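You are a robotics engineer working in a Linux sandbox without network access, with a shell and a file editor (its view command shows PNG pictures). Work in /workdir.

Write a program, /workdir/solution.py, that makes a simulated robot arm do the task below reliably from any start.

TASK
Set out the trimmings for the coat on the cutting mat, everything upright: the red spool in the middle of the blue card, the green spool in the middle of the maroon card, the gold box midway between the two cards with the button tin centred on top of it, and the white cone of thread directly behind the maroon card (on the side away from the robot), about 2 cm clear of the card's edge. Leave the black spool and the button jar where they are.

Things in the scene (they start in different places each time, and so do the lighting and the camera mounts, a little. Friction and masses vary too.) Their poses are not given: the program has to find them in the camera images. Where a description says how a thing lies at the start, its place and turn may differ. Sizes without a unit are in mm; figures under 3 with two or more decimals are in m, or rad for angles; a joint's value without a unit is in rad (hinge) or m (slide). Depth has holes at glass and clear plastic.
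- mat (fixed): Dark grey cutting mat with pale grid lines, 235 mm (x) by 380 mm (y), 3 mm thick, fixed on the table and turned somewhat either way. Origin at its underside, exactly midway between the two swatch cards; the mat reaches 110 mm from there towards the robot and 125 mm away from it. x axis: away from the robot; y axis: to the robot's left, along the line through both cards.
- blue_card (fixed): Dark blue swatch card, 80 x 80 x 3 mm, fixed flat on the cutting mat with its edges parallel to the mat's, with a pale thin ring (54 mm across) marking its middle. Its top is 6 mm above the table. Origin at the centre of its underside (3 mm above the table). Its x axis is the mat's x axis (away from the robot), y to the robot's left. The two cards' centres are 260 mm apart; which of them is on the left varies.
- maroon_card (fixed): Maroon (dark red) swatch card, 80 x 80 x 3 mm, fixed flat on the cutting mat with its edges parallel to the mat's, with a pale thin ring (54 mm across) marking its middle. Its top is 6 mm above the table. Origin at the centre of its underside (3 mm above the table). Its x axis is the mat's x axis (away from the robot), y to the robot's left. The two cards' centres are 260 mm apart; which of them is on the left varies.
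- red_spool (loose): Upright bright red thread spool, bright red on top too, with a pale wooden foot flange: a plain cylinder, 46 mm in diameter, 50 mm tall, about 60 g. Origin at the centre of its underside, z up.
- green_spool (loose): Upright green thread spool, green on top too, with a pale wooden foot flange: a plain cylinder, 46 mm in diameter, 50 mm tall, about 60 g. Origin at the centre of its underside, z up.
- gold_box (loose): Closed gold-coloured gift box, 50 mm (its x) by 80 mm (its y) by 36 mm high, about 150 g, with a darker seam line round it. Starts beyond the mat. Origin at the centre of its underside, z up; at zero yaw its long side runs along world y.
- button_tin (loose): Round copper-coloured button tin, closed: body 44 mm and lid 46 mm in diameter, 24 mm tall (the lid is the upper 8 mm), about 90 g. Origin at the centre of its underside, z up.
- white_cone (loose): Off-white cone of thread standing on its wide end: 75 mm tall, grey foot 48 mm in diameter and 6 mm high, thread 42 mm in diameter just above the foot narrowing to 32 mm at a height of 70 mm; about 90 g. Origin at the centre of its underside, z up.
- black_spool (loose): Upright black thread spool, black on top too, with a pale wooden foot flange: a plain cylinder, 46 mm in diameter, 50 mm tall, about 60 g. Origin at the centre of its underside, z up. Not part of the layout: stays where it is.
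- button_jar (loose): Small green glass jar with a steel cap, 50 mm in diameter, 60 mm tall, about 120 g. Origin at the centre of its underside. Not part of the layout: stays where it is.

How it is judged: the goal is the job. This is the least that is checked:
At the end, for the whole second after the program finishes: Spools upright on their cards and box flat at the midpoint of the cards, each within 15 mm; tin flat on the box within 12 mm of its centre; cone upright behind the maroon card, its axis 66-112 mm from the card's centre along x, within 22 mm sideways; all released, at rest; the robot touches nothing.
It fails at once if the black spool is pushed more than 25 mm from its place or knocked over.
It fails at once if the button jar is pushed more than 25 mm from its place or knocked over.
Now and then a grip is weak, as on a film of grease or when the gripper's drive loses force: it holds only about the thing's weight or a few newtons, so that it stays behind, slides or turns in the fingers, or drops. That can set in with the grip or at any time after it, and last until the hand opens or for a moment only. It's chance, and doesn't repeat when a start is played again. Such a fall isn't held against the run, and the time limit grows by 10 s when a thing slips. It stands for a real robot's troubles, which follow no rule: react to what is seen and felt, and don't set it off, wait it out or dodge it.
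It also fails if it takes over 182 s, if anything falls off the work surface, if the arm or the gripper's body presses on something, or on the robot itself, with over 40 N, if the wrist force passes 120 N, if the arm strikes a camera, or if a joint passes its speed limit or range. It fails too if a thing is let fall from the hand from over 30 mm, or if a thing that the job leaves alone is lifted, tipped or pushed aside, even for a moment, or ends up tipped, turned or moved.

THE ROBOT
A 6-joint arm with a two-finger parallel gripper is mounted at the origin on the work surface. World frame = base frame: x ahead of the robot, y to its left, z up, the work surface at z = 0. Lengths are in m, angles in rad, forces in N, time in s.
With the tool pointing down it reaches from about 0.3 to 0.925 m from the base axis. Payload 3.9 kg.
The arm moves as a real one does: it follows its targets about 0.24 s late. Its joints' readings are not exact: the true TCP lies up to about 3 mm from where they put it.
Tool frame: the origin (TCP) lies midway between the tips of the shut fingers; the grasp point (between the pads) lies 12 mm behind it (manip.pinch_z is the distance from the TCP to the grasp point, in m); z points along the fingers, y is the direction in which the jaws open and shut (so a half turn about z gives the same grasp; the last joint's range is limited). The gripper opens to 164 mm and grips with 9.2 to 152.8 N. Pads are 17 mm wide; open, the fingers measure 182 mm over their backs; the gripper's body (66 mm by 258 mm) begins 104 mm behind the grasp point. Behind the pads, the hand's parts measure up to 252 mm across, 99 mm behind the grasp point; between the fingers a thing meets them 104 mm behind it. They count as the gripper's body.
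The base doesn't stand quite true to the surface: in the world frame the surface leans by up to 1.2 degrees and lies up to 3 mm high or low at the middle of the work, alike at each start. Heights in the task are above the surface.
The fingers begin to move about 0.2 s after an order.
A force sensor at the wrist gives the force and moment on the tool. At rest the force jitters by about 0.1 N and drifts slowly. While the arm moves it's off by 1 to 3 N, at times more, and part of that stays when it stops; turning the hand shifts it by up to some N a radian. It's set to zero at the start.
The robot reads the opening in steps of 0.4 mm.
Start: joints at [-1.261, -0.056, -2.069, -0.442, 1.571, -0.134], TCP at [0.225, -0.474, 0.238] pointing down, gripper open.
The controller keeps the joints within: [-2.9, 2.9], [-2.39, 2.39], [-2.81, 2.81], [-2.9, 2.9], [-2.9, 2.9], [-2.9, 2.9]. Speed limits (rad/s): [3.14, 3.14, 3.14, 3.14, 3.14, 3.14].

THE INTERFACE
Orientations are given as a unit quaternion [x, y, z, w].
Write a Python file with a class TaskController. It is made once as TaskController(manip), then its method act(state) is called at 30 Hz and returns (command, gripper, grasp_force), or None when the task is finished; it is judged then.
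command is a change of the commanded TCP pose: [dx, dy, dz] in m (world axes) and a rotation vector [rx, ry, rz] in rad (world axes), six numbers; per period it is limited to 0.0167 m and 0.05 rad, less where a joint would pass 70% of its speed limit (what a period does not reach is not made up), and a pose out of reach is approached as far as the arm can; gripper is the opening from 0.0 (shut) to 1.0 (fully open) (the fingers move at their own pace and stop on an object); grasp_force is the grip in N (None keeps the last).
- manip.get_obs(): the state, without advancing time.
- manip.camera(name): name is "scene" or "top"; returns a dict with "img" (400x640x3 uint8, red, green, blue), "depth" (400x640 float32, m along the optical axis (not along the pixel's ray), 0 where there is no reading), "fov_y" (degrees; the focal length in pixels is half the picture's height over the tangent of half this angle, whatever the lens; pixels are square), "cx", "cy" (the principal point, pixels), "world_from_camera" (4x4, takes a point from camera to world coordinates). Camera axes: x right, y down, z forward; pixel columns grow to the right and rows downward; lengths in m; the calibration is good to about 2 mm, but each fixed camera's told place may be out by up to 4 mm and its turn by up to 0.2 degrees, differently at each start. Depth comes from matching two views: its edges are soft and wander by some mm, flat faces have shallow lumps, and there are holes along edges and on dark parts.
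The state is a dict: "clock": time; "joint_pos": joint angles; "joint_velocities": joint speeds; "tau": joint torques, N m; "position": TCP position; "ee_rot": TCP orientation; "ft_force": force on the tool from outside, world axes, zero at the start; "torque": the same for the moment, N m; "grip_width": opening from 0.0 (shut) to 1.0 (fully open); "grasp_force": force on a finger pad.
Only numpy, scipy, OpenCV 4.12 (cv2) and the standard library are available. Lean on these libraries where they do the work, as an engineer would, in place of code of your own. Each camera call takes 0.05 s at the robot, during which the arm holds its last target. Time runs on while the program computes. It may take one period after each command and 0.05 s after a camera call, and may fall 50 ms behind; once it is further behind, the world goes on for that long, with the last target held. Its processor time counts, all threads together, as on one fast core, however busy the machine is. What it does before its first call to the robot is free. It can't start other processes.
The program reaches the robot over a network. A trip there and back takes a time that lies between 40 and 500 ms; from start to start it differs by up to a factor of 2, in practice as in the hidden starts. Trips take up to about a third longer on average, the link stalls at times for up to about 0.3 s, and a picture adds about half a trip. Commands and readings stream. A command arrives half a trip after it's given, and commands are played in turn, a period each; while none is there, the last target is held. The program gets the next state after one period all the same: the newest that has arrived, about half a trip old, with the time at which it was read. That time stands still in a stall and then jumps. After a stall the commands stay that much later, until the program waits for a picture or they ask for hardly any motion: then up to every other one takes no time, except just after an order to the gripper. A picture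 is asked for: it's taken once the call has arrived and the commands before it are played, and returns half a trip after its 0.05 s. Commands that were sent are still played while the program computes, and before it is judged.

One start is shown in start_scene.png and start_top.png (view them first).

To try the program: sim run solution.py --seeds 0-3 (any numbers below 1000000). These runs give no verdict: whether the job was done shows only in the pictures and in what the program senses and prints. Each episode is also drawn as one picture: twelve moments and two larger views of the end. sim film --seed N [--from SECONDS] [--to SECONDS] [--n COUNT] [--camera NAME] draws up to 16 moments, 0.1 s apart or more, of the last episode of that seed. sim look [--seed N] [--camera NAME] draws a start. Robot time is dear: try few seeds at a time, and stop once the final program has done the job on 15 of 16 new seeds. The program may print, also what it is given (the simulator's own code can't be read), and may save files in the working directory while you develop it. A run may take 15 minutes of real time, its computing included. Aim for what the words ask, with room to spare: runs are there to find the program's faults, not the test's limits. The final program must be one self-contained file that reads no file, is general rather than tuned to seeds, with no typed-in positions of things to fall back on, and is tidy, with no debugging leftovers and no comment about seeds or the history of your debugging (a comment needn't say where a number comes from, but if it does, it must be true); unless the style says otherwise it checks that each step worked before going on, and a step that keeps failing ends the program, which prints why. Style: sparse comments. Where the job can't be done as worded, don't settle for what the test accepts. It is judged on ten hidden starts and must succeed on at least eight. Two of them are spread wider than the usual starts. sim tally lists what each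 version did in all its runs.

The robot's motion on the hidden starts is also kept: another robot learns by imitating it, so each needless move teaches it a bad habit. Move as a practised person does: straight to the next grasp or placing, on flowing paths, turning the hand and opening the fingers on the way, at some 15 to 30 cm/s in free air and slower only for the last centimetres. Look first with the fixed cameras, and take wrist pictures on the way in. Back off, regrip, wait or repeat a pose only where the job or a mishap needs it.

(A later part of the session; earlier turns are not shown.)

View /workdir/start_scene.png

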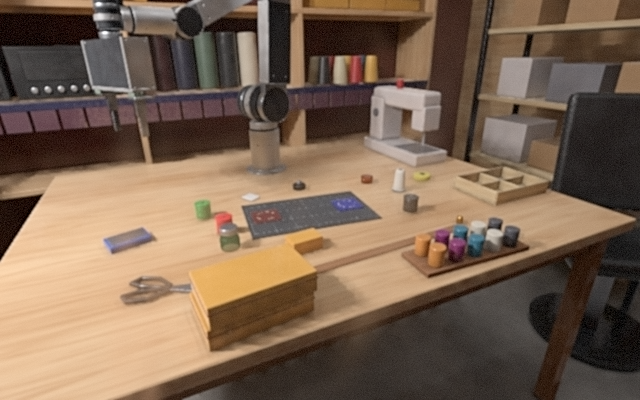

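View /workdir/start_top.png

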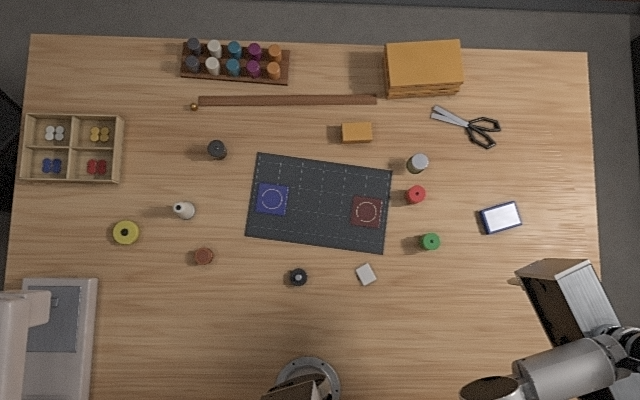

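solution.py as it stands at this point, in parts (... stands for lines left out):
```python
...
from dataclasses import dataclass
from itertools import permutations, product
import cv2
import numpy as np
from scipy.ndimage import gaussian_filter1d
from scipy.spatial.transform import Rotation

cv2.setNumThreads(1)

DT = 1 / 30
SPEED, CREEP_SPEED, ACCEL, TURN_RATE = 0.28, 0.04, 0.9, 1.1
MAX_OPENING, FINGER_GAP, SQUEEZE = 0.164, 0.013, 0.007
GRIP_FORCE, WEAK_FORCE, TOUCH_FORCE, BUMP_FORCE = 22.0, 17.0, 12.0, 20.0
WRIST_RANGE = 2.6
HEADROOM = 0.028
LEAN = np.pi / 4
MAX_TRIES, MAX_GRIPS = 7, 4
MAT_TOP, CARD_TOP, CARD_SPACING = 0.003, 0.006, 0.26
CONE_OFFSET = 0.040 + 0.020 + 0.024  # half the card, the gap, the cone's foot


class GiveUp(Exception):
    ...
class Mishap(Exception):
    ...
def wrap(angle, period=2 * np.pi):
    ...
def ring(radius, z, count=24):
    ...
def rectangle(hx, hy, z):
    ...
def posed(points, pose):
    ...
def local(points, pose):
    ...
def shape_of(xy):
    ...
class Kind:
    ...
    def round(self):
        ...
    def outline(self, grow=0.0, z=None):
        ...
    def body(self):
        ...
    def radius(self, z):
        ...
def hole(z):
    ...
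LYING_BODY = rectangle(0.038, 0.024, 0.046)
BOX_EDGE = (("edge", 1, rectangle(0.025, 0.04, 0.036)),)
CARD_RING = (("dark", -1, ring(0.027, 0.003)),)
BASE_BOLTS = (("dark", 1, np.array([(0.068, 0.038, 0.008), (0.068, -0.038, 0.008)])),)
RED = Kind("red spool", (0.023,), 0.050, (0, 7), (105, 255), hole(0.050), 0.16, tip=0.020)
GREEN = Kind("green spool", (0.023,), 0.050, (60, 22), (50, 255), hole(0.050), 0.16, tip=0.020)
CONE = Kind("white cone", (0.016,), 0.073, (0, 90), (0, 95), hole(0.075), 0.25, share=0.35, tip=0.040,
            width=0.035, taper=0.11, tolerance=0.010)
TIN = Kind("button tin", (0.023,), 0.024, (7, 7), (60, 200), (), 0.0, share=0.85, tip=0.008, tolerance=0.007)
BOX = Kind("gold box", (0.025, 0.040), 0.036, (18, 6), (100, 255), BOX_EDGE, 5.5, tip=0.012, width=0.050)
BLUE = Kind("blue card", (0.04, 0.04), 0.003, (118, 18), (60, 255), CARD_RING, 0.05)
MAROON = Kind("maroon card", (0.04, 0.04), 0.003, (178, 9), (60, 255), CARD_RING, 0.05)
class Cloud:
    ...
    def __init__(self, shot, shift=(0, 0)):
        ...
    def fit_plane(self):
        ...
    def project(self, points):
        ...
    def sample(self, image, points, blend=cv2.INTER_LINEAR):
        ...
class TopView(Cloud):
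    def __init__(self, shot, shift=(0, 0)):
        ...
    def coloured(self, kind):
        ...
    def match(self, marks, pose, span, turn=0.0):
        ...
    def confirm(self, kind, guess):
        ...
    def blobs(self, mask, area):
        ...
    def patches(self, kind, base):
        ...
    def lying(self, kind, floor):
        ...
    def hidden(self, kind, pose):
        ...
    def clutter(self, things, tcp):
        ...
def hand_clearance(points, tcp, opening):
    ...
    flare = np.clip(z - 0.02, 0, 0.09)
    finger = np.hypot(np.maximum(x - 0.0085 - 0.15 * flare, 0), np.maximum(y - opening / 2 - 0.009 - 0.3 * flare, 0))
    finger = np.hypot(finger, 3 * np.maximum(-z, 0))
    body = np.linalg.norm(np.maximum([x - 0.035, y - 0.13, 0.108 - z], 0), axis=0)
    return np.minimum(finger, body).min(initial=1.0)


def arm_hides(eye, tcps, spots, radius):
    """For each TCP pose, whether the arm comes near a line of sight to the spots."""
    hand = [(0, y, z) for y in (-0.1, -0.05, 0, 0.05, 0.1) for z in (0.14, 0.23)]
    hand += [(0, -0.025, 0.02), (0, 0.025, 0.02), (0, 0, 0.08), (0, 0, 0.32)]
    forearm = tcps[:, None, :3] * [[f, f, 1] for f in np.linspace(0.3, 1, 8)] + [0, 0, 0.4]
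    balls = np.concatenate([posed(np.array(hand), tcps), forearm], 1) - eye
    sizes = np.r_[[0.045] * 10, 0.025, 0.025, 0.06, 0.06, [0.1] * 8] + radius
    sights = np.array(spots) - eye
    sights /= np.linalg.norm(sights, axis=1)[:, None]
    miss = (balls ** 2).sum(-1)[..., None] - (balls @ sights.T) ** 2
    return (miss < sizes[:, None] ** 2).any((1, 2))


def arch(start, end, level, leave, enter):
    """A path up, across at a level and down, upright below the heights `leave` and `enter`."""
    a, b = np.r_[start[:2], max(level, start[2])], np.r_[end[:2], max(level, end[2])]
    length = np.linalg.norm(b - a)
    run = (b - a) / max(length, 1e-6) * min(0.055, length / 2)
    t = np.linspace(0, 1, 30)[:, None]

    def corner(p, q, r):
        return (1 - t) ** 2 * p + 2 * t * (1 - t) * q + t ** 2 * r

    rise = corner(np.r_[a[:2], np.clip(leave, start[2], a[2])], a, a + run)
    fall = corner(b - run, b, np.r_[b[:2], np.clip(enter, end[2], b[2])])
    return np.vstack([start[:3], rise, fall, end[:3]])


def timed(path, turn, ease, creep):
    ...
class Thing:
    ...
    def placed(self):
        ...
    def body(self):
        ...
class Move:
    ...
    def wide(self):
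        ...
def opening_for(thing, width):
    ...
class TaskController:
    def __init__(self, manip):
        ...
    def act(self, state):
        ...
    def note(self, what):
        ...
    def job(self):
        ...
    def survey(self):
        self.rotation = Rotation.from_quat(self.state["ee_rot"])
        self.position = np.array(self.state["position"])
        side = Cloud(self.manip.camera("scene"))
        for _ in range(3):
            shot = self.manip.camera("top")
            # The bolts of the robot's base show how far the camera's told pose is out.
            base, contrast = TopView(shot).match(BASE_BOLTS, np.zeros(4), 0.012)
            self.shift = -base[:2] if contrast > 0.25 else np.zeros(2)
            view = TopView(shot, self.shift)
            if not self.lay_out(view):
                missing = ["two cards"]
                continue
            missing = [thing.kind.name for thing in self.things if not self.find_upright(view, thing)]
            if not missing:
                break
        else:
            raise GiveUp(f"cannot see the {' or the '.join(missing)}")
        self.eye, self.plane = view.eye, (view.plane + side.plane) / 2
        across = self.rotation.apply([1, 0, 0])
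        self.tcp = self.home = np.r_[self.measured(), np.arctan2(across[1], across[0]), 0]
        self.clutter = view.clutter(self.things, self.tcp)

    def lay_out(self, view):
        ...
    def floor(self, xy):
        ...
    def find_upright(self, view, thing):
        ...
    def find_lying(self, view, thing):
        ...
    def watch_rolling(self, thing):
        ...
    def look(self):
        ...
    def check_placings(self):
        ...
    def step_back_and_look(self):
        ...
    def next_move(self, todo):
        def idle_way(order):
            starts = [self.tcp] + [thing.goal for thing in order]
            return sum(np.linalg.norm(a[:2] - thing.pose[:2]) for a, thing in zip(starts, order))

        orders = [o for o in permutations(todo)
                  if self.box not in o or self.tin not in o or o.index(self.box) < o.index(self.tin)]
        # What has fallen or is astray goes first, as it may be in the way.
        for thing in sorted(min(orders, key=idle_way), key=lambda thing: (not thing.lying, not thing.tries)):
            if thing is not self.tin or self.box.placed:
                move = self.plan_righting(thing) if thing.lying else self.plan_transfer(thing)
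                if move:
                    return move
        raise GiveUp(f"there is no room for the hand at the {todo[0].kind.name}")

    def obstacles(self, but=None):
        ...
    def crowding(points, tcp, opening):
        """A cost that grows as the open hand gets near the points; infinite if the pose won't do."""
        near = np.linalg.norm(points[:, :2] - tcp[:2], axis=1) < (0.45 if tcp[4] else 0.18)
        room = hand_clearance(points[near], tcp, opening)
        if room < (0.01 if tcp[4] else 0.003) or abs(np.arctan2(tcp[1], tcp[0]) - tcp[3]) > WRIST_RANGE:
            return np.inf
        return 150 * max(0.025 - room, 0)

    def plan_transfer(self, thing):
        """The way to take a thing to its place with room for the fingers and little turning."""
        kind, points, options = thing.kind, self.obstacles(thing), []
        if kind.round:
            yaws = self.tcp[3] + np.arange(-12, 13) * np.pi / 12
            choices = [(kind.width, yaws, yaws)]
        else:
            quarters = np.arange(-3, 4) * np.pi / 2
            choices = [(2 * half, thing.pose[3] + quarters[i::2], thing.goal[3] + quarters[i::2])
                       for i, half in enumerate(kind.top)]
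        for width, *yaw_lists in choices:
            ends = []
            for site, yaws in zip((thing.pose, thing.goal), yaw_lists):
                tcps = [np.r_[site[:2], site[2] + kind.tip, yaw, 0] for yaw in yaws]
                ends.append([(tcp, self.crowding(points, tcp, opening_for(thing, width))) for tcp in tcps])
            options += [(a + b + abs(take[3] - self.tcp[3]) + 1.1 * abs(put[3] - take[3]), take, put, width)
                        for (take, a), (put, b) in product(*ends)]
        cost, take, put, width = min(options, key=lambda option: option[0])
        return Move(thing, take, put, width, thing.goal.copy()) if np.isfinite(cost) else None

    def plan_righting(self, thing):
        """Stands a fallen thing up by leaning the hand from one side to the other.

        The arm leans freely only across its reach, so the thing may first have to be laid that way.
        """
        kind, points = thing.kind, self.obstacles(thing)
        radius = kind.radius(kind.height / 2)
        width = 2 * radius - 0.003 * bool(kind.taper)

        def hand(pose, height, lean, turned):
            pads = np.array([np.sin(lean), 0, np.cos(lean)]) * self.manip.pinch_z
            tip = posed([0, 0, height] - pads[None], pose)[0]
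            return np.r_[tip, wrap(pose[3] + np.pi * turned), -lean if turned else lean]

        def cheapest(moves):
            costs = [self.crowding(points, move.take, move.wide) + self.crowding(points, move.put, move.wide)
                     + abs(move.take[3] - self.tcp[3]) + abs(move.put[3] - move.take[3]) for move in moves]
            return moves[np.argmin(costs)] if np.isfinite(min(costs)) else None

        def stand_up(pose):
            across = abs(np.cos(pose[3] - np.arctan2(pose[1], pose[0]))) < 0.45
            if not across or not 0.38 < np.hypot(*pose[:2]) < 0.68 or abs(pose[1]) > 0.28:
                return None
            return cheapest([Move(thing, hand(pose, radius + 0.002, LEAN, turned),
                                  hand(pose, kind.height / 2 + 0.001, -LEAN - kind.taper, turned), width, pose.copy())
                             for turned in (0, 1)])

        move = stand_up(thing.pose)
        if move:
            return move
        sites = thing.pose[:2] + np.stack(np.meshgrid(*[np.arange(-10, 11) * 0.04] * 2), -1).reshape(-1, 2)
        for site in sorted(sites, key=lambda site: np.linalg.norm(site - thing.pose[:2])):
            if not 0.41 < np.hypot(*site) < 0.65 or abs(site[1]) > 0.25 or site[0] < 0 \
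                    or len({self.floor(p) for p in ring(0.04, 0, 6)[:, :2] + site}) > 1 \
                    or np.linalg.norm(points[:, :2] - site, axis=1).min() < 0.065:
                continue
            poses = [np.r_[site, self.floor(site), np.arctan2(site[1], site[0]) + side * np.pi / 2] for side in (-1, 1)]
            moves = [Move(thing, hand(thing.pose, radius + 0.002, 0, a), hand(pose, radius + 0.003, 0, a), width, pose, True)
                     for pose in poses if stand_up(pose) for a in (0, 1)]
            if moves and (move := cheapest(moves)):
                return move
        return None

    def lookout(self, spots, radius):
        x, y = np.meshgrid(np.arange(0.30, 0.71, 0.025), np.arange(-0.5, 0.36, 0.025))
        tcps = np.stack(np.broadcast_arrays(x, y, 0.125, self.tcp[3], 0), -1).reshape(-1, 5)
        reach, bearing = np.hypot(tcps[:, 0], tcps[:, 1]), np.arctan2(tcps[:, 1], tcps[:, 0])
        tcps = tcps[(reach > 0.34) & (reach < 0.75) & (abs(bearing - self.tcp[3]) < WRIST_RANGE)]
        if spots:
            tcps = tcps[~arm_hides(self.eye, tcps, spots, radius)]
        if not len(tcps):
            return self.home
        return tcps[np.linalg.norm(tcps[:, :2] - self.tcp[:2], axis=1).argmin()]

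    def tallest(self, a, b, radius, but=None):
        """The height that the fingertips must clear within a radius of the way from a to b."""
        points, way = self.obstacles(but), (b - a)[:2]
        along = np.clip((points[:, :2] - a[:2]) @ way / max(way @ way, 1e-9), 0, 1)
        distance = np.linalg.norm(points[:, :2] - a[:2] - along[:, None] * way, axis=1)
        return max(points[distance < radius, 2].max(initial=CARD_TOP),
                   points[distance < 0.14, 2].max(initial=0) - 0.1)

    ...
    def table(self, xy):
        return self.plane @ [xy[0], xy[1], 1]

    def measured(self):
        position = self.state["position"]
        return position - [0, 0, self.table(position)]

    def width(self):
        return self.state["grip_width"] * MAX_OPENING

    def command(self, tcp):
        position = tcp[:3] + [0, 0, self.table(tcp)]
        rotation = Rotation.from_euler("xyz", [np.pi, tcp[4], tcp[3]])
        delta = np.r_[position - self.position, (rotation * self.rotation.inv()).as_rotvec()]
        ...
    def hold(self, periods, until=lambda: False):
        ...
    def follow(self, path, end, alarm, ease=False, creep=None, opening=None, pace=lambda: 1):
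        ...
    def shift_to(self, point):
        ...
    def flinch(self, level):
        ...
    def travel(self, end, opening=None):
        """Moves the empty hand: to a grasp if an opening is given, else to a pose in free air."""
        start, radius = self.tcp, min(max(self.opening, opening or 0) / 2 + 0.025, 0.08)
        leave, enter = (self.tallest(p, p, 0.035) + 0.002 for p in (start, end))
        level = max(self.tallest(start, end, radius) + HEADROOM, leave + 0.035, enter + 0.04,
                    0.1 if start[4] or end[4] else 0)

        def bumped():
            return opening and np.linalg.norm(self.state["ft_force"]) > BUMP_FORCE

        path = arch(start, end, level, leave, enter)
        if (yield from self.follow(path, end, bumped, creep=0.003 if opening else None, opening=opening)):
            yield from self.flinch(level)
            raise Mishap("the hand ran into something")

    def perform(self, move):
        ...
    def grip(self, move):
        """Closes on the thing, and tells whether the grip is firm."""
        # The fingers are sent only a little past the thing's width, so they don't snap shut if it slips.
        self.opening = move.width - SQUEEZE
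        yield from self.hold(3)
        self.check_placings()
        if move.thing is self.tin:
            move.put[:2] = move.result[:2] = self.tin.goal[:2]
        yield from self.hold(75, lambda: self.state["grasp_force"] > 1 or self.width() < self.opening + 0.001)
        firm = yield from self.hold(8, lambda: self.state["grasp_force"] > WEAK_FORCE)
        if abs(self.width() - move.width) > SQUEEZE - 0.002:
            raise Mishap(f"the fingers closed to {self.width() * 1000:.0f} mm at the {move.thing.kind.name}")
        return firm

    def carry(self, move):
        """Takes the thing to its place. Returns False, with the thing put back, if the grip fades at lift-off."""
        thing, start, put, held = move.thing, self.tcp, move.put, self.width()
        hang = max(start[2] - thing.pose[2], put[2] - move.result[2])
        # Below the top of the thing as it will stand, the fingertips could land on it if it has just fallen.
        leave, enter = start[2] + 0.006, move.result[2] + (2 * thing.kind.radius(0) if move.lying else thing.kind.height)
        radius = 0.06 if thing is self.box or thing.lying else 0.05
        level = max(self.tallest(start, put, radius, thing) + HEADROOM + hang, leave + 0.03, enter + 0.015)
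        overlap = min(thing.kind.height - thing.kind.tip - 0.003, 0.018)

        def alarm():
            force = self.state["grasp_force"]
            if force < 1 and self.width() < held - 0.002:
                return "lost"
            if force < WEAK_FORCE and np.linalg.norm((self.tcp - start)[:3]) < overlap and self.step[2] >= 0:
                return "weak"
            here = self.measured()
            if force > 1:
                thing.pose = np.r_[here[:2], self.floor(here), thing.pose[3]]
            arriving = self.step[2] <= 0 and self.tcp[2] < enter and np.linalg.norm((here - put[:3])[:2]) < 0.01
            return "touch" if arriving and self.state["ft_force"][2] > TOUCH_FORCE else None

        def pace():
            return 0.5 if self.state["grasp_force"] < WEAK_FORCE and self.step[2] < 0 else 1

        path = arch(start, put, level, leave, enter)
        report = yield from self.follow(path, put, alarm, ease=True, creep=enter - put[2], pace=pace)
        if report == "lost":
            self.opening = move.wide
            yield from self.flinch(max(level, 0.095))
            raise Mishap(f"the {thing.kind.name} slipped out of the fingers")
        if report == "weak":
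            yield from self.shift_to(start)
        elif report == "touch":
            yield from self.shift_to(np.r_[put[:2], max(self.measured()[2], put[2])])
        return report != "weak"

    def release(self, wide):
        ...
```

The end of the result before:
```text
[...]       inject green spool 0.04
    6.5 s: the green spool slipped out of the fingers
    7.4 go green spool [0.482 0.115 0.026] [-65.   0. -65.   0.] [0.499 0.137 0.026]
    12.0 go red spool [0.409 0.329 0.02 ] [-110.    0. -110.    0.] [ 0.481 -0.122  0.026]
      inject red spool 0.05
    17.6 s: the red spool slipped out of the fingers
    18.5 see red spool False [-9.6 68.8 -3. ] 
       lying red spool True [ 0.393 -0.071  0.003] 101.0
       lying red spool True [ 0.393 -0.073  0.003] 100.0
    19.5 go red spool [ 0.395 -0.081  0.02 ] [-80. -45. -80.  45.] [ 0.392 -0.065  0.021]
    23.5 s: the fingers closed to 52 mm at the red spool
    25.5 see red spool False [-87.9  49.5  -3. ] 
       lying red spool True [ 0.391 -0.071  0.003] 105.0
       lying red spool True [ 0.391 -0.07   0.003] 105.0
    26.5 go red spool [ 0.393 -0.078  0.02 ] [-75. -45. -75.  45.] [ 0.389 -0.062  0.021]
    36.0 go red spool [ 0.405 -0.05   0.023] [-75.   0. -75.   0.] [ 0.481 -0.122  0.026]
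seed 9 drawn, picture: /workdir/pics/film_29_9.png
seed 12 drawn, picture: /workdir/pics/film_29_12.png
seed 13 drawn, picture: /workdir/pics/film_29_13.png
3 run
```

```bash
cd /workdir; cat > tr.py <<'E'
import pickle,sys,numpy as np
from scipy.spatial.transform import Rotation as R
np.set_printoptions(precision=2,suppress=True,linewidth=200)
L,sh=pickle.load(open(f'logs/l{sys.argv[1]}.pkl','rb'));a,b=map(float,sys.argv[2:4]);k=int(sys.argv[4])
for i,(st,p,t,o) in enumerate(L):
    if a<=st['clock']<=b and i%k==0:print(f"{st['clock']:.2f} cmd",(p*1000).round(),np.degrees(t[3:]).round(),'pos',(st['position']*1000).round(),np.degrees(R.from_quat(st['ee_rot']).as_euler('xyz')).round(),f"w {st['grip_width']*164:.0f} gf {st['grasp_force']:.0f}",st['ft_force'].round(),st['joint_pos'])
E
python3 tr.py 12 66 72 6; echo; python3 tr.py 12 75 81 12; echo; python3 tr.py 13 62 66 10; sim film --seed 13 --from 21 --to 38 --n 12
```

```text
66.40 cmd [ 375. -248.  126.] [-113.    0.] pos [ 376. -250.  127.] [ 180.   -0. -113.] w 88 gf 0 [0. 1. 0.] [-0.74 -0.04 -2.44 -0.83  1.57  1.23]
66.61 cmd [ 379. -229.  121.] [-110.    6.] pos [ 376. -250.  127.] [ 180.   -0. -113.] w 88 gf 0 [0. 1. 0.] [-0.74 -0.04 -2.44 -0.83  1.57  1.23]
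66.81 cmd [ 381. -216.  118.] [-106.   13.] pos [ 378. -243.  126.] [ 180.    1. -112.] w 88 gf 0 [ 1.  1. -0.] [-0.74 -0.04 -2.44 -0.83  1.59  1.21]
67.01 cmd [ 384. -205.  115.] [-102.   21.] pos [ 379. -228.  120.] [ 180.    6. -109.] w 88 gf 0 [-0.  2. -1.] [-0.77 -0.04 -2.43 -0.77  1.67  1.13]
67.19 cmd [ 386. -195.  111.] [-98.  28.] pos [ 382. -217.  118.] [ 180.   13. -106.] w 88 gf 0 [ 1.  0. -0.] [-0.81 -0.03 -2.4  -0.68  1.76  1.03]
67.41 cmd [ 388. -183.  106.] [-95.  36.] pos [ 384. -205.  114.] [ 180.   21. -102.] w 88 gf 0 [ 1. -1. -1.] [-0.85 -0.   -2.33 -0.53  1.85  0.89]
67.61 cmd [ 391. -167.   91.] [-91.  43.] pos [ 386. -194.  111.] [180.  28. -98.] w 88 gf 0 [-0. -0.  0.] [-0.88  0.05 -2.26 -0.39  1.92  0.77]
67.80 cmd [ 393. -156.   56.] [-90.  45.] pos [ 389. -182.  105.] [180.  35. -95.] w 88 gf 0 [ 1. -1.  1.] [-0.9   0.12 -2.17 -0.24  1.97  0.65]
67.98 cmd [ 393. -156.   34.] [-90.  45.] pos [ 391. -169.   89.] [180.  41. -92.] w 88 gf 0 [ 1. -0.  1.] [-0.9   0.21 -2.12 -0.16  2.01  0.56]
68.21 cmd [ 393. -156.   22.] [-90.  45.] pos [ 394. -159.   58.] [180.  44. -90.] w 88 gf 0 [ 0.  0. -1.] [-0.89  0.3  -2.12 -0.2   2.03  0.53]
68.40 cmd [ 393. -156.   18.] [-90.  45.] pos [ 394. -157.   37.] [180.  45. -90.] w 88 gf 0 [ 1. -0. -2.] [-0.89  0.35 -2.14 -0.26  2.03  0.52]
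68.60 cmd [ 393. -156.   18.] [-90.  45.] pos [ 394. -156.   24.] [180.  45. -90.] w 88 gf 0 [-0.  0. -1.] [-0.88  0.38 -2.15 -0.3   2.03  0.52]
68.81 cmd [ 393. -156.   18.] [-90.  45.] pos [ 394. -156.   20.] [180.  45. -90.] w 83 gf 0 [-0.  0. -0.] [-0.88  0.39 -2.15 -0.31  2.03  0.52]
69.01 cmd [ 393. -156.   18.] [-90.  45.] pos [ 394. -156.   19.] [180.  45. -90.] w 55 gf 11 [-0.  0. -0.] [-0.88  0.39 -2.15 -0.31  2.03  0.52]
69.21 cmd [ 393. -156.   18.] [-90.  45.] pos [ 394. -156.   19.] [180.  45. -90.] w 46 gf 0 [-1.  0. -0.] [-0.88  0.39 -2.15 -0.31  2.03  0.52]
69.40 cmd [ 393. -156.   18.] [-90.  45.] pos [ 394. -156.   19.] [180.  45. -90.] w 48 gf 0 [-0.  0. -0.] [-0.88  0.39 -2.15 -0.31  2.03  0.52]
69.60 cmd [ 393. -156.   18.] [-90.  45.] pos [ 394. -156.   19.] [180.  45. -90.] w 75 gf 0 [ 0.  1. -1.] [-0.88  0.39 -2.15 -0.31  2.03  0.52]
69.80 cmd [ 393. -156.   37.] [-90.  45.] pos [ 394. -156.   19.] [180.  45. -90.] w 88 gf 0 [-0.  0. -1.] [-0.88  0.39 -2.15 -0.31  2.03  0.52]
70.01 cmd [ 392. -161.   79.] [-90.  44.] pos [ 393. -155.   21.] [180.  45. -90.] w 88 gf 0 [-0.  1. -2.] [-0.88  0.38 -2.15 -0.3   2.03  0.52]
70.20 cmd [ 389. -179.  103.] [-90.  38.] pos [ 394. -155.   43.] [180.  45. -90.] w 88 gf 0 [ 0.  0. -2.] [-0.88  0.33 -2.13 -0.23  2.03  0.52]
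70.40 cmd [ 386. -192.  110.] [-90.  30.] pos [ 393. -164.   78.] [180.  43. -90.] w 88 gf 0 [ 0. -0.  0.] [-0.89  0.25 -2.1  -0.15  2.01  0.53]
70.60 cmd [ 384. -203.  114.] [-90.  22.] pos [ 390. -179.  100.] [180.  37. -90.] w 88 gf 0 [-0. -1. -0.] [-0.88  0.17 -2.12 -0.19  1.96  0.58]
70.80 cmd [ 382. -214.  117.] [-90.  14.] pos [ 387. -192.  109.] [180.  30. -90.] w 88 gf 0 [-1.  1.  0.] [-0.86  0.1  -2.18 -0.29  1.9   0.63]
71.00 cmd [ 379. -227.  121.] [-90.   7.] pos [ 385. -203.  114.] [180.  22. -90.] w 88 gf 0 [-0. -0. -0.] [-0.83  0.04 -2.25 -0.42  1.83  0.7 ]
71.20 cmd [ 376. -247.  126.] [-90.   0.] pos [ 383. -215.  117.] [180.  14. -90.] w 88 gf 0 [-0.  1.  0.] [-0.79 -0.   -2.33 -0.57  1.74  0.75]
71.40 cmd [ 375. -250.  127.] [-90.   0.] pos [ 380. -229.  120.] [180.   7. -90.] w 88 gf 0 [ 0.  1. -1.] [-0.76 -0.03 -2.4  -0.71  1.65  0.8 ]
71.80 cmd [ 375. -250.  127.] [-90.   0.] pos [ 376. -249.  127.] [180.   0. -90.] w 88 gf 0 [ 0. -0. -0.] [-0.74 -0.04 -2.44 -0.83  1.57  0.83]
72.00 cmd [ 375. -250.  127.] [-90.   0.] pos [ 376. -250.  127.] [180.  -0. -90.] w 88 gf 0 [ 0.  1. -0.] [-0.74 -0.04 -2.44 -0.83  1.57  0.83]

75.28 cmd [ 393. -159.   18.] [-88.  45.] pos [ 394. -159.   19.] [180.  45. -88.] w 73 gf 0 [ 0. -0. -0.] [-0.88  0.4  -2.13 -0.29  2.02  0.5 ]
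75.62 cmd [ 393. -159.   24.] [-88.  45.] pos [ 394. -159.   19.] [180.  45. -88.] w 46 gf 22 [-1.  0.  2.] [-0.88  0.4  -2.13 -0.29  2.02  0.5 ]
76.08 cmd [ 393. -161.   50.] [-88.  38.] pos [ 394. -158.   27.] [180.  45. -88.] w 46 gf 22 [-0.  0. -2.] [-0.88  0.38 -2.12 -0.26  2.02  0.5 ]
76.47 cmd [ 393. -163.   55.] [-88.  22.] pos [ 395. -162.   50.] [180.  37. -88.] w 46 gf 22 [-0.  1.  0.] [-0.84  0.26 -2.2  -0.36  1.97  0.58]
76.87 cmd [ 393. -166.   57.] [-88.   6.] pos [ 395. -164.   55.] [180.  22. -88.] w 46 gf 22 [-1. -0. -1.] [-0.75  0.15 -2.38 -0.68  1.84  0.74]
77.28 cmd [ 394. -169.   57.] [-88.  -9.] pos [ 396. -166.   57.] [180.   6. -88.] w 46 gf 22 [-1. -0. -0.] [-0.62  0.13 -2.54 -1.04  1.65  0.91]
77.67 cmd [ 394. -171.   54.] [-88. -25.] pos [ 396. -169.   57.] [180. -10. -88.] w 46 gf 22 [ 0.  0. -0.] [-0.46  0.23 -2.66 -1.4   1.42  1.07]
78.08 cmd [ 394. -173.   49.] [-88. -41.] pos [ 396. -172.   54.] [180. -25. -88.] w 46 gf 22 [ 0.  0. -1.] [-0.28  0.46 -2.74 -1.77  1.15  1.23]
78.47 cmd [ 394. -175.   22.] [-88. -45.] pos [ 395. -174.   47.] [180. -40. -88.] w 46 gf 22 [-1.  1.  0.] [-0.12  0.74 -2.75 -2.04  0.87  1.38]
78.87 cmd [ 394. -175.   19.] [-88. -45.] pos [ 395. -175.   25.] [180. -45. -88.] w 46 gf 22 [ 0.  0. -0.] [-0.08  0.93 -2.73 -2.2   0.79  1.42]
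79.28 cmd [ 394. -175.   19.] [-88. -45.] pos [ 395. -175.   20.] [180. -45. -88.] w 79 gf 0 [-0.  1.  0.] [-0.08  0.96 -2.73 -2.22  0.79  1.42]
79.62 cmd [ 393. -179.   81.] [-88. -45.] pos [ 395. -175.   21.] [-180.  -45.  -88.] w 88 gf 0 [ 1.  1. -1.] [-0.08  0.96 -2.73 -2.22  0.79  1.42]
80.07 cmd [ 382. -221.  117.] [-88. -38.] pos [ 395. -183.   81.] [-180.  -45.  -88.] w 88 gf 0 [1. 3. 1.] [-0.09  0.65 -2.76 -1.97  0.79  1.39]
80.47 cmd [ 379. -233.  121.] [-88. -23.] pos [ 384. -219.  115.] [180. -38. -88.] w 88 gf 0 [-1.  0.  1.] [-0.27  0.41 -2.76 -1.82  0.94  1.2 ]
80.88 cmd [ 377. -242.  124.] [-88.  -7.] pos [ 380. -233.  119.] [180. -22. -88.] w 88 gf 0 [-0.  0. -0.] [-0.48  0.12 -2.68 -1.42  1.23  1.03]

62.24 cmd [206.  95.  65.] [-102.    0.] pos [239. 179. 104.] [180.  -0. -87.] w 88 gf 0 [-2.  2. -1.] [ 0.41 -0.48 -2.79 -0.73  1.57  1.93]
62.58 cmd [204.  91.  22.] [-102.    0.] pos [219. 111. 108.] [ 179.   -1. -100.] w 88 gf 0 [-1. -1. -0.] [ 0.19 -0.8  -2.81 -0.42  1.57  1.93]
62.90 cmd [204.  91.  12.] [-102.    0.] pos [215.  98. 103.] [ 178.   -1. -101.] w 88 gf 0 [-1.  1. -0.] [ 0.13 -0.81 -2.81 -0.38  1.57  1.9 ]
63.23 cmd [204.  91.  12.] [-102.    0.] pos [216.  97. 100.] [ 177.   -1. -102.] w 88 gf 0 [-1.  0.  0.] [ 0.13 -0.78 -2.81 -0.4   1.57  1.9 ]
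63.57 cmd [204.  91.  12.] [-102.    0.] pos [216.  97. 100.] [ 177.   -1. -102.] w 60 gf 0 [-0. -0.  1.] [ 0.13 -0.78 -2.81 -0.4   1.57  1.9 ]
63.91 cmd [204.  91.  12.] [-102.    0.] pos [216.  97. 100.] [ 177.   -1. -102.] w 39 gf 0 [-0.  0.  0.] [ 0.13 -0.78 -2.81 -0.4   1.57  1.9 ]
64.24 cmd [204.  91.  31.] [-102.    0.] pos [216.  97. 100.] [ 177.   -1. -102.] w 39 gf 0 [-0. -0.  1.] [ 0.13 -0.78 -2.81 -0.4   1.57  1.9 ]
64.58 cmd [220. 121.  86.] [-102.    0.] pos [201.  95.  96.] [ 175.   -2. -102.] w 61 gf 0 [-2.  0. -6.] [ 0.13 -0.81 -2.8  -0.32  1.57  1.9 ]
64.91 cmd [262. 202. 106.] [-102.    0.] pos [214. 115. 145.] [ 175.   -2. -102.] w 88 gf 0 [-2. -0.  1.] [ 0.2  -0.8  -2.65 -0.19  1.57  1.98]
65.24 cmd [297. 269. 122.] [-102.    0.] pos [250. 182. 172.] [ 175.   -2. -102.] w 88 gf 0 [ 0. -0. -2.] [ 0.39 -0.55 -2.52 -0.31  1.58  2.16]
65.57 cmd [300. 275. 123.] [-102.    0.] pos [286. 250. 188.] [ 175.   -3. -102.] w 88 gf 0 [ 2.  1. -1.] [ 0.52 -0.34 -2.37 -0.38  1.59  2.29]
picture: /workdir/pics/part_0_13.png
```

```bash
cd /workdir; cat > fk.py <<'E'
import pickle,numpy as np
from scipy.optimize import least_squares
from scipy.spatial.transform import Rotation as R
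Q=[];P=[];Z=[]
for n in(11,12,13,14):
    L,_=pickle.load(open(f'logs/l{n}.pkl','rb'))
    for l in L[::7]:Q.append(l[0]['joint_pos']);P.append(l[0]['position']);Z.append(R.from_quat(l[0]['ee_rot']).apply([0,0,1]))
Q,P,Z=map(np.array,(Q,P,Z))
def f(x):
    h,d,a,b,c,t,r0=x;A=Q[:,1];B=A-Q[:,2];C=B+Q[:,3]
    r=r0+a*np.sin(A)+b*np.sin(B)+c*np.sin(C);z=h+a*np.cos(A)+b*np.cos(B)+c*np.cos(C)
    return (np.c_[r*np.cos(Q[:,0])-d*np.sin(Q[:,0]),r*np.sin(Q[:,0])+d*np.cos(Q[:,0]),z]+t*Z-P).ravel()
s=least_squares(f,[.3,.07,.4,.4,.2,.4,0]);print(s.x.round(4),abs(s.fun).max(),Q.min(0),Q.max(0))
E
python3 fk.py
```

```text
[0.2735 0.0702 0.423  0.3556 0.2226 0.3053 0.    ] 3.608224830031759e-16 [-1.26122588 -0.86035619 -2.8076363  -2.2218004   0.70524903 -0.18403878] [ 0.82162238  0.96016604 -1.75899041 -0.12849446  2.31067251  2.36408579]
```

```bash
cd /workdir; python3 - <<'E'
s=open('solution.py').read()
def rep(a,b,n=1):
    global s
    assert s.count(a)==n,(a,s.count(a))
    s=s.replace(a,b)
rep("WRIST_RANGE = 2.6\n","""WRIST_RANGE, INNER_RADIUS = 2.6, 0.37
SHOULDER_HEIGHT, SHOULDER_OFFSET, WRIST_LINK, TOOL_LENGTH = 0.2735, 0.0702, 0.2226, 0.3053
""")
rep('''def arm_hides(''','''def arm_span(tcp):
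    """Distance from the shoulder to the fourth joint; at 0.145 the elbow is folded to its limit."""
    back = Rotation.from_euler("yz", [tcp[4], tcp[3]]).apply([0, 0, 1])
    wrist = tcp[:3] + TOOL_LENGTH * back
    reach = np.sqrt(max(wrist[:2] @ wrist[:2] - SHOULDER_OFFSET ** 2, 0))
    bearing = np.arctan2(wrist[1], wrist[0]) - np.arctan2(SHOULDER_OFFSET, reach)
    pitch = np.arctan2(back[:2] @ [np.cos(bearing), np.sin(bearing)], back[2])
    along, up = reach - WRIST_LINK * np.cos(pitch), wrist[2] - SHOULDER_HEIGHT + WRIST_LINK * np.sin(pitch)
    return np.hypot(along, up) if along > 0 else 0.0


def arm_hides(''')
a=s.index("def arch(");b=s.index("def timed")
s=s[:a]+'''def ground_track(start, end):
    """The straight way between two places, bowed out where it would pass too near the robot's base."""
    xy = np.linspace(start[:2], end[:2], 120)
    r = np.linalg.norm(xy, axis=1)
    blend = 0.03
    depth = np.maximum(min(INNER_RADIUS + blend, r[0], r[-1]) - r, 0)
    push = np.where(depth < 2 * blend, depth ** 2 / (4 * blend), depth - blend)
    return xy * (1 + push / r)[:, None]


def arch(track, z0, z1, level, leave, enter):
    """A path up, along the track at a level and down, upright below the heights `leave` and `enter`."""
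    arc = np.r_[0, np.cumsum(np.linalg.norm(np.diff(track, axis=0), axis=1))]
    a, b = np.array([0, max(level, z0)]), np.array([arc[-1], max(level, z1)])
    length = np.linalg.norm(b - a)
    run = (b - a) / max(length, 1e-6) * min(0.055, length / 2)
    t = np.linspace(0, 1, 60)[:, None]

    def curve(p, q, r):
        return (1 - t) ** 2 * p + 2 * t * (1 - t) * q + t ** 2 * r

    along, z = np.vstack([[0, z0], curve([0, np.clip(leave, z0, a[1])], a, a + run), curve(a + run, (a + b) / 2, b - run),
                          curve(b - run, b, [arc[-1], np.clip(enter, z1, b[1])]), [arc[-1], z1]]).T
    return np.c_[np.interp(along, arc, track[:, 0]), np.interp(along, arc, track[:, 1]), z]


'''+s[b:]
a=s.index("    def tallest");b=s.index("    # Moving")
s=s[:a]+'''    def tallest(self, track, radius, but=None):
        """The height that the fingertips must clear within a radius of a track."""
        points = self.obstacles(but)
        distance, _ = cKDTree(track).query(points[:, :2], distance_upper_bound=0.14)
        return max(points[distance < radius, 2].max(initial=CARD_TOP),
                   points[np.isfinite(distance), 2].max(initial=0) - 0.1)

'''+s[b:]
rep("from scipy.spatial.transform","from scipy.spatial import cKDTree\nfrom scipy.spatial.transform")
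rep('''        leave, enter = (self.tallest(p, p, 0.035) + 0.002 for p in (start, end))
        level = max(self.tallest(start, end, radius)''','''        track = ground_track(start, end)
        leave, enter = (self.tallest(track[[i]], 0.035) + 0.002 for i in (0, -1))
        level = max(self.tallest(track, radius)''')
rep("arch(start, end, level","arch(track, start[2], end[2], level")
rep("        level = max(self.tallest(start, put, radius","        track = ground_track(start, put)\n        level = max(self.tallest(track, radius")
rep("arch(start, put, level","arch(track, start[2], put[2], level")
rep('''        near = np.linalg.norm(points[:, :2] - tcp[:2], axis=1) < (0.45 if tcp[4] else 0.18)
        room = hand_clearance(points[near], tcp, opening)
        if room < (0.01 if tcp[4] else 0.003) or abs(np.arctan2(tcp[1], tcp[0]) - tcp[3]) > WRIST_RANGE:
            return np.inf
        return 150 * max(0.025 - room, 0)
''','''        radius, least_room, least_span = (0.45, 0.01, 0.19) if tcp[4] else (0.18, 0.003, 0.152)
        if abs(np.arctan2(tcp[1], tcp[0]) - tcp[3]) > WRIST_RANGE - 0.5 * abs(tcp[4]) \\
                or min(arm_span(tcp), arm_span(tcp + [0, 0, 0.05, 0, 0])) < least_span:
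            return np.inf
        room = hand_clearance(points[np.linalg.norm(points[:, :2] - tcp[:2], axis=1) < radius], tcp, opening)
        return 150 * max(0.025 - room, 0) if room > least_room else np.inf

    def hand(self, site, height, yaw, lean):
        """The TCP pose that puts the middle of the pads at a height above a site."""
        back = Rotation.from_euler("yz", [lean, yaw]).apply([0, 0, self.manip.pinch_z])
        return np.r_[site[:3] + [0, 0, height] - back, yaw, lean]
''')
a=s.index("    def plan_transfer");b=s.index("    def lookout")
s=s[:a]+'''    def plan_transfer(self, thing):
        """The way to take a thing to its place with room for the fingers and little turning."""
        kind, points = thing.kind, self.obstacles(thing)
        if kind.round:
            yaws = self.tcp[3] + np.arange(-12, 13) * np.pi / 12
            choices = [(kind.width, yaws, yaws)]
        else:
            quarters = np.arange(-3, 4) * np.pi / 2
            choices = [(2 * half, thing.pose[3] + quarters[i::2], thing.goal[3] + quarters[i::2])
                       for i, half in enumerate(kind.top)]
        # A lean is for things too near the base for the upright hand.
        for leans in ([0], [-0.3, 0.3]):
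            options = []
            for lean, (width, *yaw_lists) in product(leans, choices):
                ends = []
                for site, yaws in zip((thing.pose, thing.goal), yaw_lists):
                    tcps = [self.hand(site, kind.tip + self.manip.pinch_z, yaw, lean) for yaw in yaws]
                    ends.append([(tcp, self.crowding(points, tcp, opening_for(thing, width))) for tcp in tcps])
                options += [(a + b + self.turning(take, put), take, put, width) for (take, a), (put, b) in product(*ends)]
            cost, take, put, width = min(options, key=lambda option: option[0])
            if np.isfinite(cost):
                return Move(thing, take, put, width, thing.goal.copy())
        return None

    def turning(self, take, put):
        return abs(take[3] - self.tcp[3]) + 1.1 * abs(put[3] - take[3]) + 4 * abs(take[4])

    def plan_righting(self, thing):
        """Stands a fallen thing up by leaning the hand from one side to the other.

        The arm leans freely only across its reach, so the thing may first have to be laid that way.
        """
        kind, points = thing.kind, self.obstacles(thing)
        radius = kind.radius(kind.height / 2)
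        width = 2 * radius - 0.003 * bool(kind.taper)
        wide = opening_for(thing, width)

        def hand(pose, height, lean, side):
            return self.hand(pose, height, wrap(pose[3] + np.pi * (side < 0)), side * lean)

        def cheapest(moves):
            costs = [self.crowding(points, move.take, wide) + self.crowding(points, move.put, wide)
                     + self.turning(move.take, move.put) for move in moves]
            return moves[np.argmin(costs)] if np.isfinite(costs).any() else None

        def stand_up(pose):
            if abs(np.cos(pose[3] - np.arctan2(pose[1], pose[0]))) > 0.45 or np.hypot(*pose[:2]) > 0.68 or abs(pose[1]) > 0.28:
                return None
            return cheapest([Move(thing, hand(pose, radius + 0.002, LEAN, side),
                                  hand(pose, kind.height / 2 + 0.001, -LEAN - kind.taper, side), width, pose.copy())
                             for side in (1, -1)])

        def lay_across(site):
            poses = [np.r_[site, self.floor(site), np.arctan2(site[1], site[0]) + turn] for turn in (-np.pi / 2, np.pi / 2)]
            return cheapest([Move(thing, take, hand(pose, radius + 0.003, lean, side), width, pose, lying=True)
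                             for pose in poses if stand_up(pose) for take, lean, side in takes])

        if move := stand_up(thing.pose):
            return move
        takes = [(take, lean, side) for lean, side in product((0, -0.5, 0.5), (1, -1))
                 if np.isfinite(self.crowding(points, take := hand(thing.pose, radius + 0.002, lean, side), wide))]
        reach, bearing = np.meshgrid(np.arange(0.5, 0.66, 0.03), np.linspace(-0.48, 0.48, 17))
        sites = np.c_[(reach * np.cos(bearing)).ravel(), (reach * np.sin(bearing)).ravel()]
        sites = sites[cKDTree(points[:, :2]).query(sites)[0] > 0.065]
        for site in sites[np.argsort(np.linalg.norm(sites - thing.pose[:2], axis=1))] if takes else ():
            if len({self.floor(p) for p in ring(0.03, 0, 6)[:, :2] + site}) == 1 and (move := lay_across(site)):
                return move
        return None

'''+s[b:]
rep("there is no room for the hand at the {todo[0].kind.name}\")","the hand cannot get at the {' or the '.join(thing.kind.name for thing in todo)}\")")
rep('''        self.rotation = Rotation.from_quat(self.state["ee_rot"])
        self.position = np.array(self.state["position"])
''','')
rep('''        across = self.rotation.apply([1, 0, 0])
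        self.tcp = self.home = np.r_[self.measured(), np.arctan2(across[1], across[0]), 0]
''','''        self.adopt_measured_pose()
        self.home = np.r_[self.tcp[:4], 0]
''')
rep('''    def width(self):
''','''    def adopt_measured_pose(self):
        self.position, self.rotation = np.array(self.state["position"]), Rotation.from_quat(self.state["ee_rot"])
        _, lean, yaw = self.rotation.as_euler("xyz")
        self.tcp = np.r_[self.measured(), yaw, lean if abs(lean) > 0.01 else 0]

    def width(self):
''')
a=s.index("        yield from self.hold(75");b=s.index("    def carry")
s=s[:a]+'''
        def fits():
            return abs(self.width() - move.width) < SQUEEZE - 0.002

        yield from self.hold(75, lambda: fits() and self.state["grasp_force"] > 1 or self.width() < self.opening + 0.001)
        firm = yield from self.hold(8, lambda: self.state["grasp_force"] > WEAK_FORCE)
        if not fits():
            if np.linalg.norm(self.measured() - self.tcp[:3]) > 0.008 and np.linalg.norm(self.state["ft_force"]) < 5:
                self.adopt_measured_pose()
            raise Mishap(f"the fingers closed to {self.width() * 1000:.0f} mm at the {move.thing.kind.name}")
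        return firm

'''+s[b:]
open('solution.py','w').write(s)
E
cat > dry.py <<'E'
# kinematic dry run on made-up wide layouts: reach, joint speeds, hand clearance
import pickle,sys,time,numpy as np,solution as S,io,contextlib
from scipy.spatial.transform import Rotation as R
np.set_printoptions(precision=3,suppress=True,linewidth=200)
def ik(p,rot):
    M=rot.as_matrix();z=M[:,2];W=p-.3053*z;r=np.sqrt(W[:2]@W[:2]-.0702**2);j1=np.arctan2(W[1],W[0])-np.arctan2(.0702,r)
    e=np.array([np.cos(j1),np.sin(j1),0]);n=np.array([-e[1],e[0],0]);pit=np.arctan2(-z@e,-z[2]);l=e*np.cos(pit)-np.array([0,0,np.sin(pit)])
    a,u=r-.2226*np.cos(pit),W[2]-.2735+.2226*np.sin(pit);D=np.hypot(a,u)
    j3=-np.arccos(np.clip((D*D-.423**2-.3556**2)/(2*.423*.3556),-1,1));j2=np.arctan2(a,u)-np.arctan2(.3556*np.sin(-j3),.423+.3556*np.cos(j3))
    return np.array([j1,j2,j3,np.pi/2+pit-(j2-j3),np.arccos(-z@n),np.arctan2(M[:,1]@l*-1,M[:,0]@l)])
class M:
    pinch_z=.0115
    def __init__(s,D):s.D=D
    def camera(s,n):return s.D[n][0]
class V:
    def hidden(s,*a):return False
class C(S.TaskController):
    def survey(s):
        super().survey();g=s.rng
        for t in(s.things[:3]+[s.tin]):
            while True:
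                p=np.array([g.uniform(.23,.68),g.choice([-1,1])*g.uniform(.2,.48)])
                if s.floor(p)==0 and np.hypot(*p)>.35 and np.linalg.norm(s.obstacles(t)[:,:2]-p,axis=1).min()>.045:break
            t.pose[:2]=p
        if s.fall:
            t=s.things[g.integers(3)]
            while True:
                p=np.array([g.uniform(.33,.7),g.uniform(-.4,.4)])
                if np.linalg.norm(s.obstacles(t)[:,:2]-p,axis=1).min()>.06:break
            t.pose=np.r_[p,s.floor(p),g.uniform(-3.1,3.1)];t.lying=True;s.p0=t.pose.copy()
        s.look=lambda:V();s.find_upright=lambda v,t:setattr(t,'seen',True) or not t.lying;s.find_lying=lambda v,t:True
    def next_move(s,t):
        t0=time.process_time();s.mv=super().next_move(t);s.cpu=max(s.cpu,time.process_time()-t0);return s.mv
for i in range(int(sys.argv[1]),int(sys.argv[2])):
    D=pickle.load(open(f'data/c{i%12}.pkl','rb'));c=C(M(D));c.rng=np.random.default_rng(i);c.fall=i%2;c.cpu=0;st=dict(D['st']);Q=[];mx=np.zeros(2);room=1
    buf=io.StringIO()
    with contextlib.redirect_stdout(buf):
      while (r:=c.act(st)) is not None:
        mx=np.maximum(mx,[np.linalg.norm(r[0][:3]),np.linalg.norm(r[0][3:])]);w=r[1]*.164;hold=w<c.mv.width-.003 and hasattr(c,'step') and abs(w-(c.mv.width-S.SQUEEZE))<1e-6
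        st=dict(st,position=c.position,ee_rot=c.rotation.as_quat(),grip_width=(c.mv.width if hold else w)/.164,grasp_force=22.*hold,clock=len(Q)/30);Q.append(ik(c.position,c.rotation))
        if len(Q)%3==0:room=min(room,S.hand_clearance(c.obstacles(c.mv.thing) if 1 else 0,c.tcp,w)) if np.linalg.norm(c.step[:2])>.001 else room
    Q=np.array(Q) if Q else np.zeros((2,6));v=abs(np.diff(Q,axis=0)).max(0)*30
    bad=Q[:,2].min()<-2.8 or v.max()>2.0 or abs(Q[:,5]).max()>2.85 or abs(Q[:,3]).max()>2.85 or mx[0]>.016 or mx[1]>.049 or 'all five' not in buf.getvalue()
    print(i,'BAD' if bad else '',f'j3 {Q[:,2].min():.2f} j6 {abs(Q[:,5]).max():.2f} v {v.max():.2f}@{v.argmax()} room {room*1000:.0f} cpu {c.cpu:.2f}',mx,buf.getvalue().strip()[:70],getattr(c,'p0','') if bad else '')
E
for k in 0 1 2 3; do python3 dry.py $((k*15)) $((k*15+15)) > dry$k.txt 2>&1 & done; wait; cat dry?.txt
```

```text
0  j3 -2.66 j6 2.38 v 1.22@3 room 43 cpu 0.01 [0.009 0.037] 28.5 s: all five things are seen in their places 
1  j3 -2.66 j6 2.06 v 1.37@5 room 36 cpu 0.01 [0.009 0.037] 40.0 s: all five things are seen in their places 
2  j3 -2.61 j6 1.10 v 1.20@5 room 32 cpu 0.01 [0.009 0.036] 29.5 s: all five things are seen in their places 
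3  j3 -2.54 j6 2.36 v 1.68@5 room 36 cpu 0.01 [0.009 0.037] 40.3 s: all five things are seen in their places 
4  j3 -2.57 j6 1.82 v 1.01@3 room 37 cpu 0.01 [0.009 0.037] 30.9 s: all five things are seen in their places 
5  j3 -2.69 j6 2.41 v 1.91@5 room 44 cpu 0.01 [0.009 0.037] 38.9 s: all five things are seen in their places 
6  j3 -2.62 j6 1.61 v 1.03@3 room 36 cpu 0.01 [0.009 0.037] 29.4 s: all five things are seen in their places 
7  j3 -2.56 j6 2.59 v 1.19@3 room 36 cpu 0.01 [0.009 0.037] 41.4 s: all five things are seen in their places 
8  j3 -2.66 j6 1.63 v 1.26@5 room 37 cpu 0.01 [0.009 0.037] 28.3 s: all five things are seen in their places 
9  j3 -2.68 j6 2.23 v 1.44@5 room 36 cpu 0.01 [0.009 0.037] 35.3 s: all five things are seen in their places 
10  j3 -2.56 j6 2.48 v 1.43@5 room 38 cpu 0.01 [0.009 0.034] 28.8 s: all five things are seen in their places 
11  j3 -2.60 j6 2.21 v 1.20@3 room 34 cpu 0.01 [0.009 0.037] 43.2 s: all five things are seen in their places 
12  j3 -2.63 j6 2.33 v 1.19@3 room 41 cpu 0.01 [0.009 0.037] 29.1 s: all five things are seen in their places 
13  j3 -2.67 j6 1.91 v 1.20@3 room 38 cpu 0.01 [0.009 0.037] 43.6 s: all five things are seen in their places 
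14  j3 -2.51 j6 1.47 v 1.30@5 room 39 cpu 0.01 [0.009 0.028] 31.7 s: all five things are seen in their places 
15  j3 -2.47 j6 2.31 v 1.63@5 room 36 cpu 0.01 [0.009 0.037] 43.1 s: all five things are seen in their places 
16  j3 -2.57 j6 1.85 v 1.64@5 room 39 cpu 0.01 [0.009 0.037] 28.7 s: all five things are seen in their places 
17  j3 -2.66 j6 2.13 v 1.32@5 room 36 cpu 0.01 [0.009 0.037] 43.2 s: all five things are seen in their places 
18  j3 -2.48 j6 2.05 v 1.30@5 room 34 cpu 0.01 [0.009 0.037] 33.4 s: all five things are seen in their places 
19  j3 -2.75 j6 2.26 v 1.31@5 room 36 cpu 0.01 [0.009 0.037] 45.0 s: all five things are seen in their places 
20  j3 -2.64 j6 1.54 v 1.50@5 room 31 cpu 0.01 [0.009 0.037] 28.1 s: all five things are seen in their places 
21  j3 -2.60 j6 1.86 v 1.33@5 room 25 cpu 0.01 [0.009 0.037] 44.2 s: all five things are seen in their places 
22  j3 -2.59 j6 2.28 v 1.23@5 room 42 cpu 0.01 [0.009 0.028] 27.2 s: all five things are seen in their places 
23  j3 -2.59 j6 2.24 v 1.22@3 room 36 cpu 0.01 [0.009 0.037] 43.8 s: all five things are seen in their places 
24  j3 -2.53 j6 2.34 v 1.18@3 room 42 cpu 0.01 [0.009 0.037] 28.0 s: all five things are seen in their places 
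25  j3 -2.69 j6 1.95 v 1.44@5 room 45 cpu 0.01 [0.009 0.037] 43.2 s: all five things are seen in their places 
26  j3 -2.51 j6 1.47 v 1.30@5 room 56 cpu 0.01 [0.009 0.037] 31.4 s: all five things are seen in their places 
27  j3 -2.50 j6 2.12 v 1.42@5 room 26 cpu 0.01 [0.009 0.037] 42.3 s: all five things are seen in their places 
28  j3 -2.73 j6 1.74 v 1.41@5 room 39 cpu 0.01 [0.009 0.037] 30.4 s: all five things are seen in their places 
29  j3 -2.65 j6 2.10 v 1.32@5 room 43 cpu 0.02 [0.009 0.037] 43.3 s: all five things are seen in their places 
30  j3 -2.62 j6 1.25 v 1.17@5 room 35 cpu 0.01 [0.009 0.037] 27.8 s: all five things are seen in their places 
31  j3 -2.58 j6 2.28 v 1.10@5 room 36 cpu 0.01 [0.009 0.037] 35.4 s: all five things are seen in their places 
32  j3 -2.58 j6 2.17 v 1.27@3 room 32 cpu 0.02 [0.009 0.014] 28.9 s: all five things are seen in their places 
33  j3 -2.66 j6 2.41 v 1.33@5 room 35 cpu 0.01 [0.009 0.037] 41.3 s: all five things are seen in their places 
34  j3 -2.52 j6 2.32 v 1.43@5 room 36 cpu 0.02 [0.009 0.034] 30.0 s: all five things are seen in their places 
35  j3 -2.67 j6 2.26 v 1.46@5 room 36 cpu 0.02 [0.009 0.037] 43.2 s: all five things are seen in their places 
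36  j3 -2.67 j6 2.16 v 1.07@3 room 52 cpu 0.01 [0.009 0.037] 26.8 s: all five things are seen in their places 
37  j3 -2.75 j6 2.39 v 1.51@3 room 44 cpu 0.01 [0.009 0.037] 35.0 s: all five things are seen in their places 
38  j3 -2.67 j6 1.47 v 1.02@3 room 36 cpu 0.01 [0.009 0.037] 27.9 s: all five things are seen in their places 
39  j3 -2.65 j6 2.12 v 1.42@5 room 38 cpu 0.01 [0.009 0.037] 41.9 s: all five things are seen in their places 
40  j3 -2.57 j6 2.00 v 1.31@5 room 45 cpu 0.01 [0.009 0.037] 29.3 s: all five things are seen in their places 
41  j3 -2.55 j6 1.95 v 1.32@5 room 28 cpu 0.01 [0.009 0.037] 42.3 s: all five things are seen in their places 
42  j3 -2.62 j6 0.83 v 1.05@3 room 53 cpu 0.01 [0.009 0.032] 28.4 s: all five things are seen in their places 
43  j3 -2.54 j6 2.14 v 1.08@3 room 48 cpu 0.01 [0.009 0.037] 43.6 s: all five things are seen in their places 
44  j3 -2.76 j6 1.97 v 1.29@3 room 43 cpu 0.01 [0.009 0.037] 30.4 s: all five things are seen in their places 
45  j3 -2.77 j6 2.20 v 1.33@5 room 27 cpu 0.02 [0.009 0.037] 42.8 s: all five things are seen in their places 
46  j3 -2.54 j6 2.00 v 0.99@3 room 41 cpu 0.01 [0.009 0.022] 31.7 s: all five things are seen in their places 
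47  j3 -2.63 j6 2.15 v 1.26@3 room 49 cpu 0.02 [0.009 0.037] 44.4 s: all five things are seen in their places 
48  j3 -2.66 j6 2.34 v 1.22@3 room 36 cpu 0.01 [0.009 0.037] 28.6 s: all five things are seen in their places 
49  j3 -2.61 j6 2.26 v 1.53@5 room 43 cpu 0.02 [0.009 0.037] 40.3 s: all five things are seen in their places 
50  j3 -2.78 j6 1.47 v 1.35@3 room 52 cpu 0.01 [0.009 0.037] 29.1 s: all five things are seen in their places 
51  j3 -2.67 j6 1.94 v 1.35@5 room 37 cpu 0.01 [0.009 0.037] 41.3 s: all five things are seen in their places 
52  j3 -2.64 j6 2.37 v 1.41@5 room 64 cpu 0.01 [0.009 0.037] 26.8 s: all five things are seen in their places 
53  j3 -2.55 j6 2.11 v 1.32@5 room 42 cpu 0.02 [0.009 0.037] 39.7 s: all five things are seen in their places 
54  j3 -2.71 j6 1.66 v 1.55@5 room 43 cpu 0.01 [0.009 0.037] 27.7 s: all five things are seen in their places 
55  j3 -2.62 j6 2.05 v 1.15@3 room 38 cpu 0.01 [0.009 0.037] 43.3 s: all five things are seen in their places 
56  j3 -2.63 j6 2.26 v 1.29@3 room 45 cpu 0.01 [0.009 0.037] 29.5 s: all five things are seen in their places 
57  j3 -2.52 j6 2.29 v 1.33@5 room 35 cpu 0.01 [0.009 0.037] 43.5 s: all five things are seen in their places 
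58  j3 -2.74 j6 1.96 v 1.43@5 room 36 cpu 0.01 [0.009 0.034] 28.6 s: all five things are seen in their places 
59  j3 -2.57 j6 2.35 v 1.21@3 room 66 cpu 0.01 [0.009 0.028] 39.5 s: all five things are seen in their places
```

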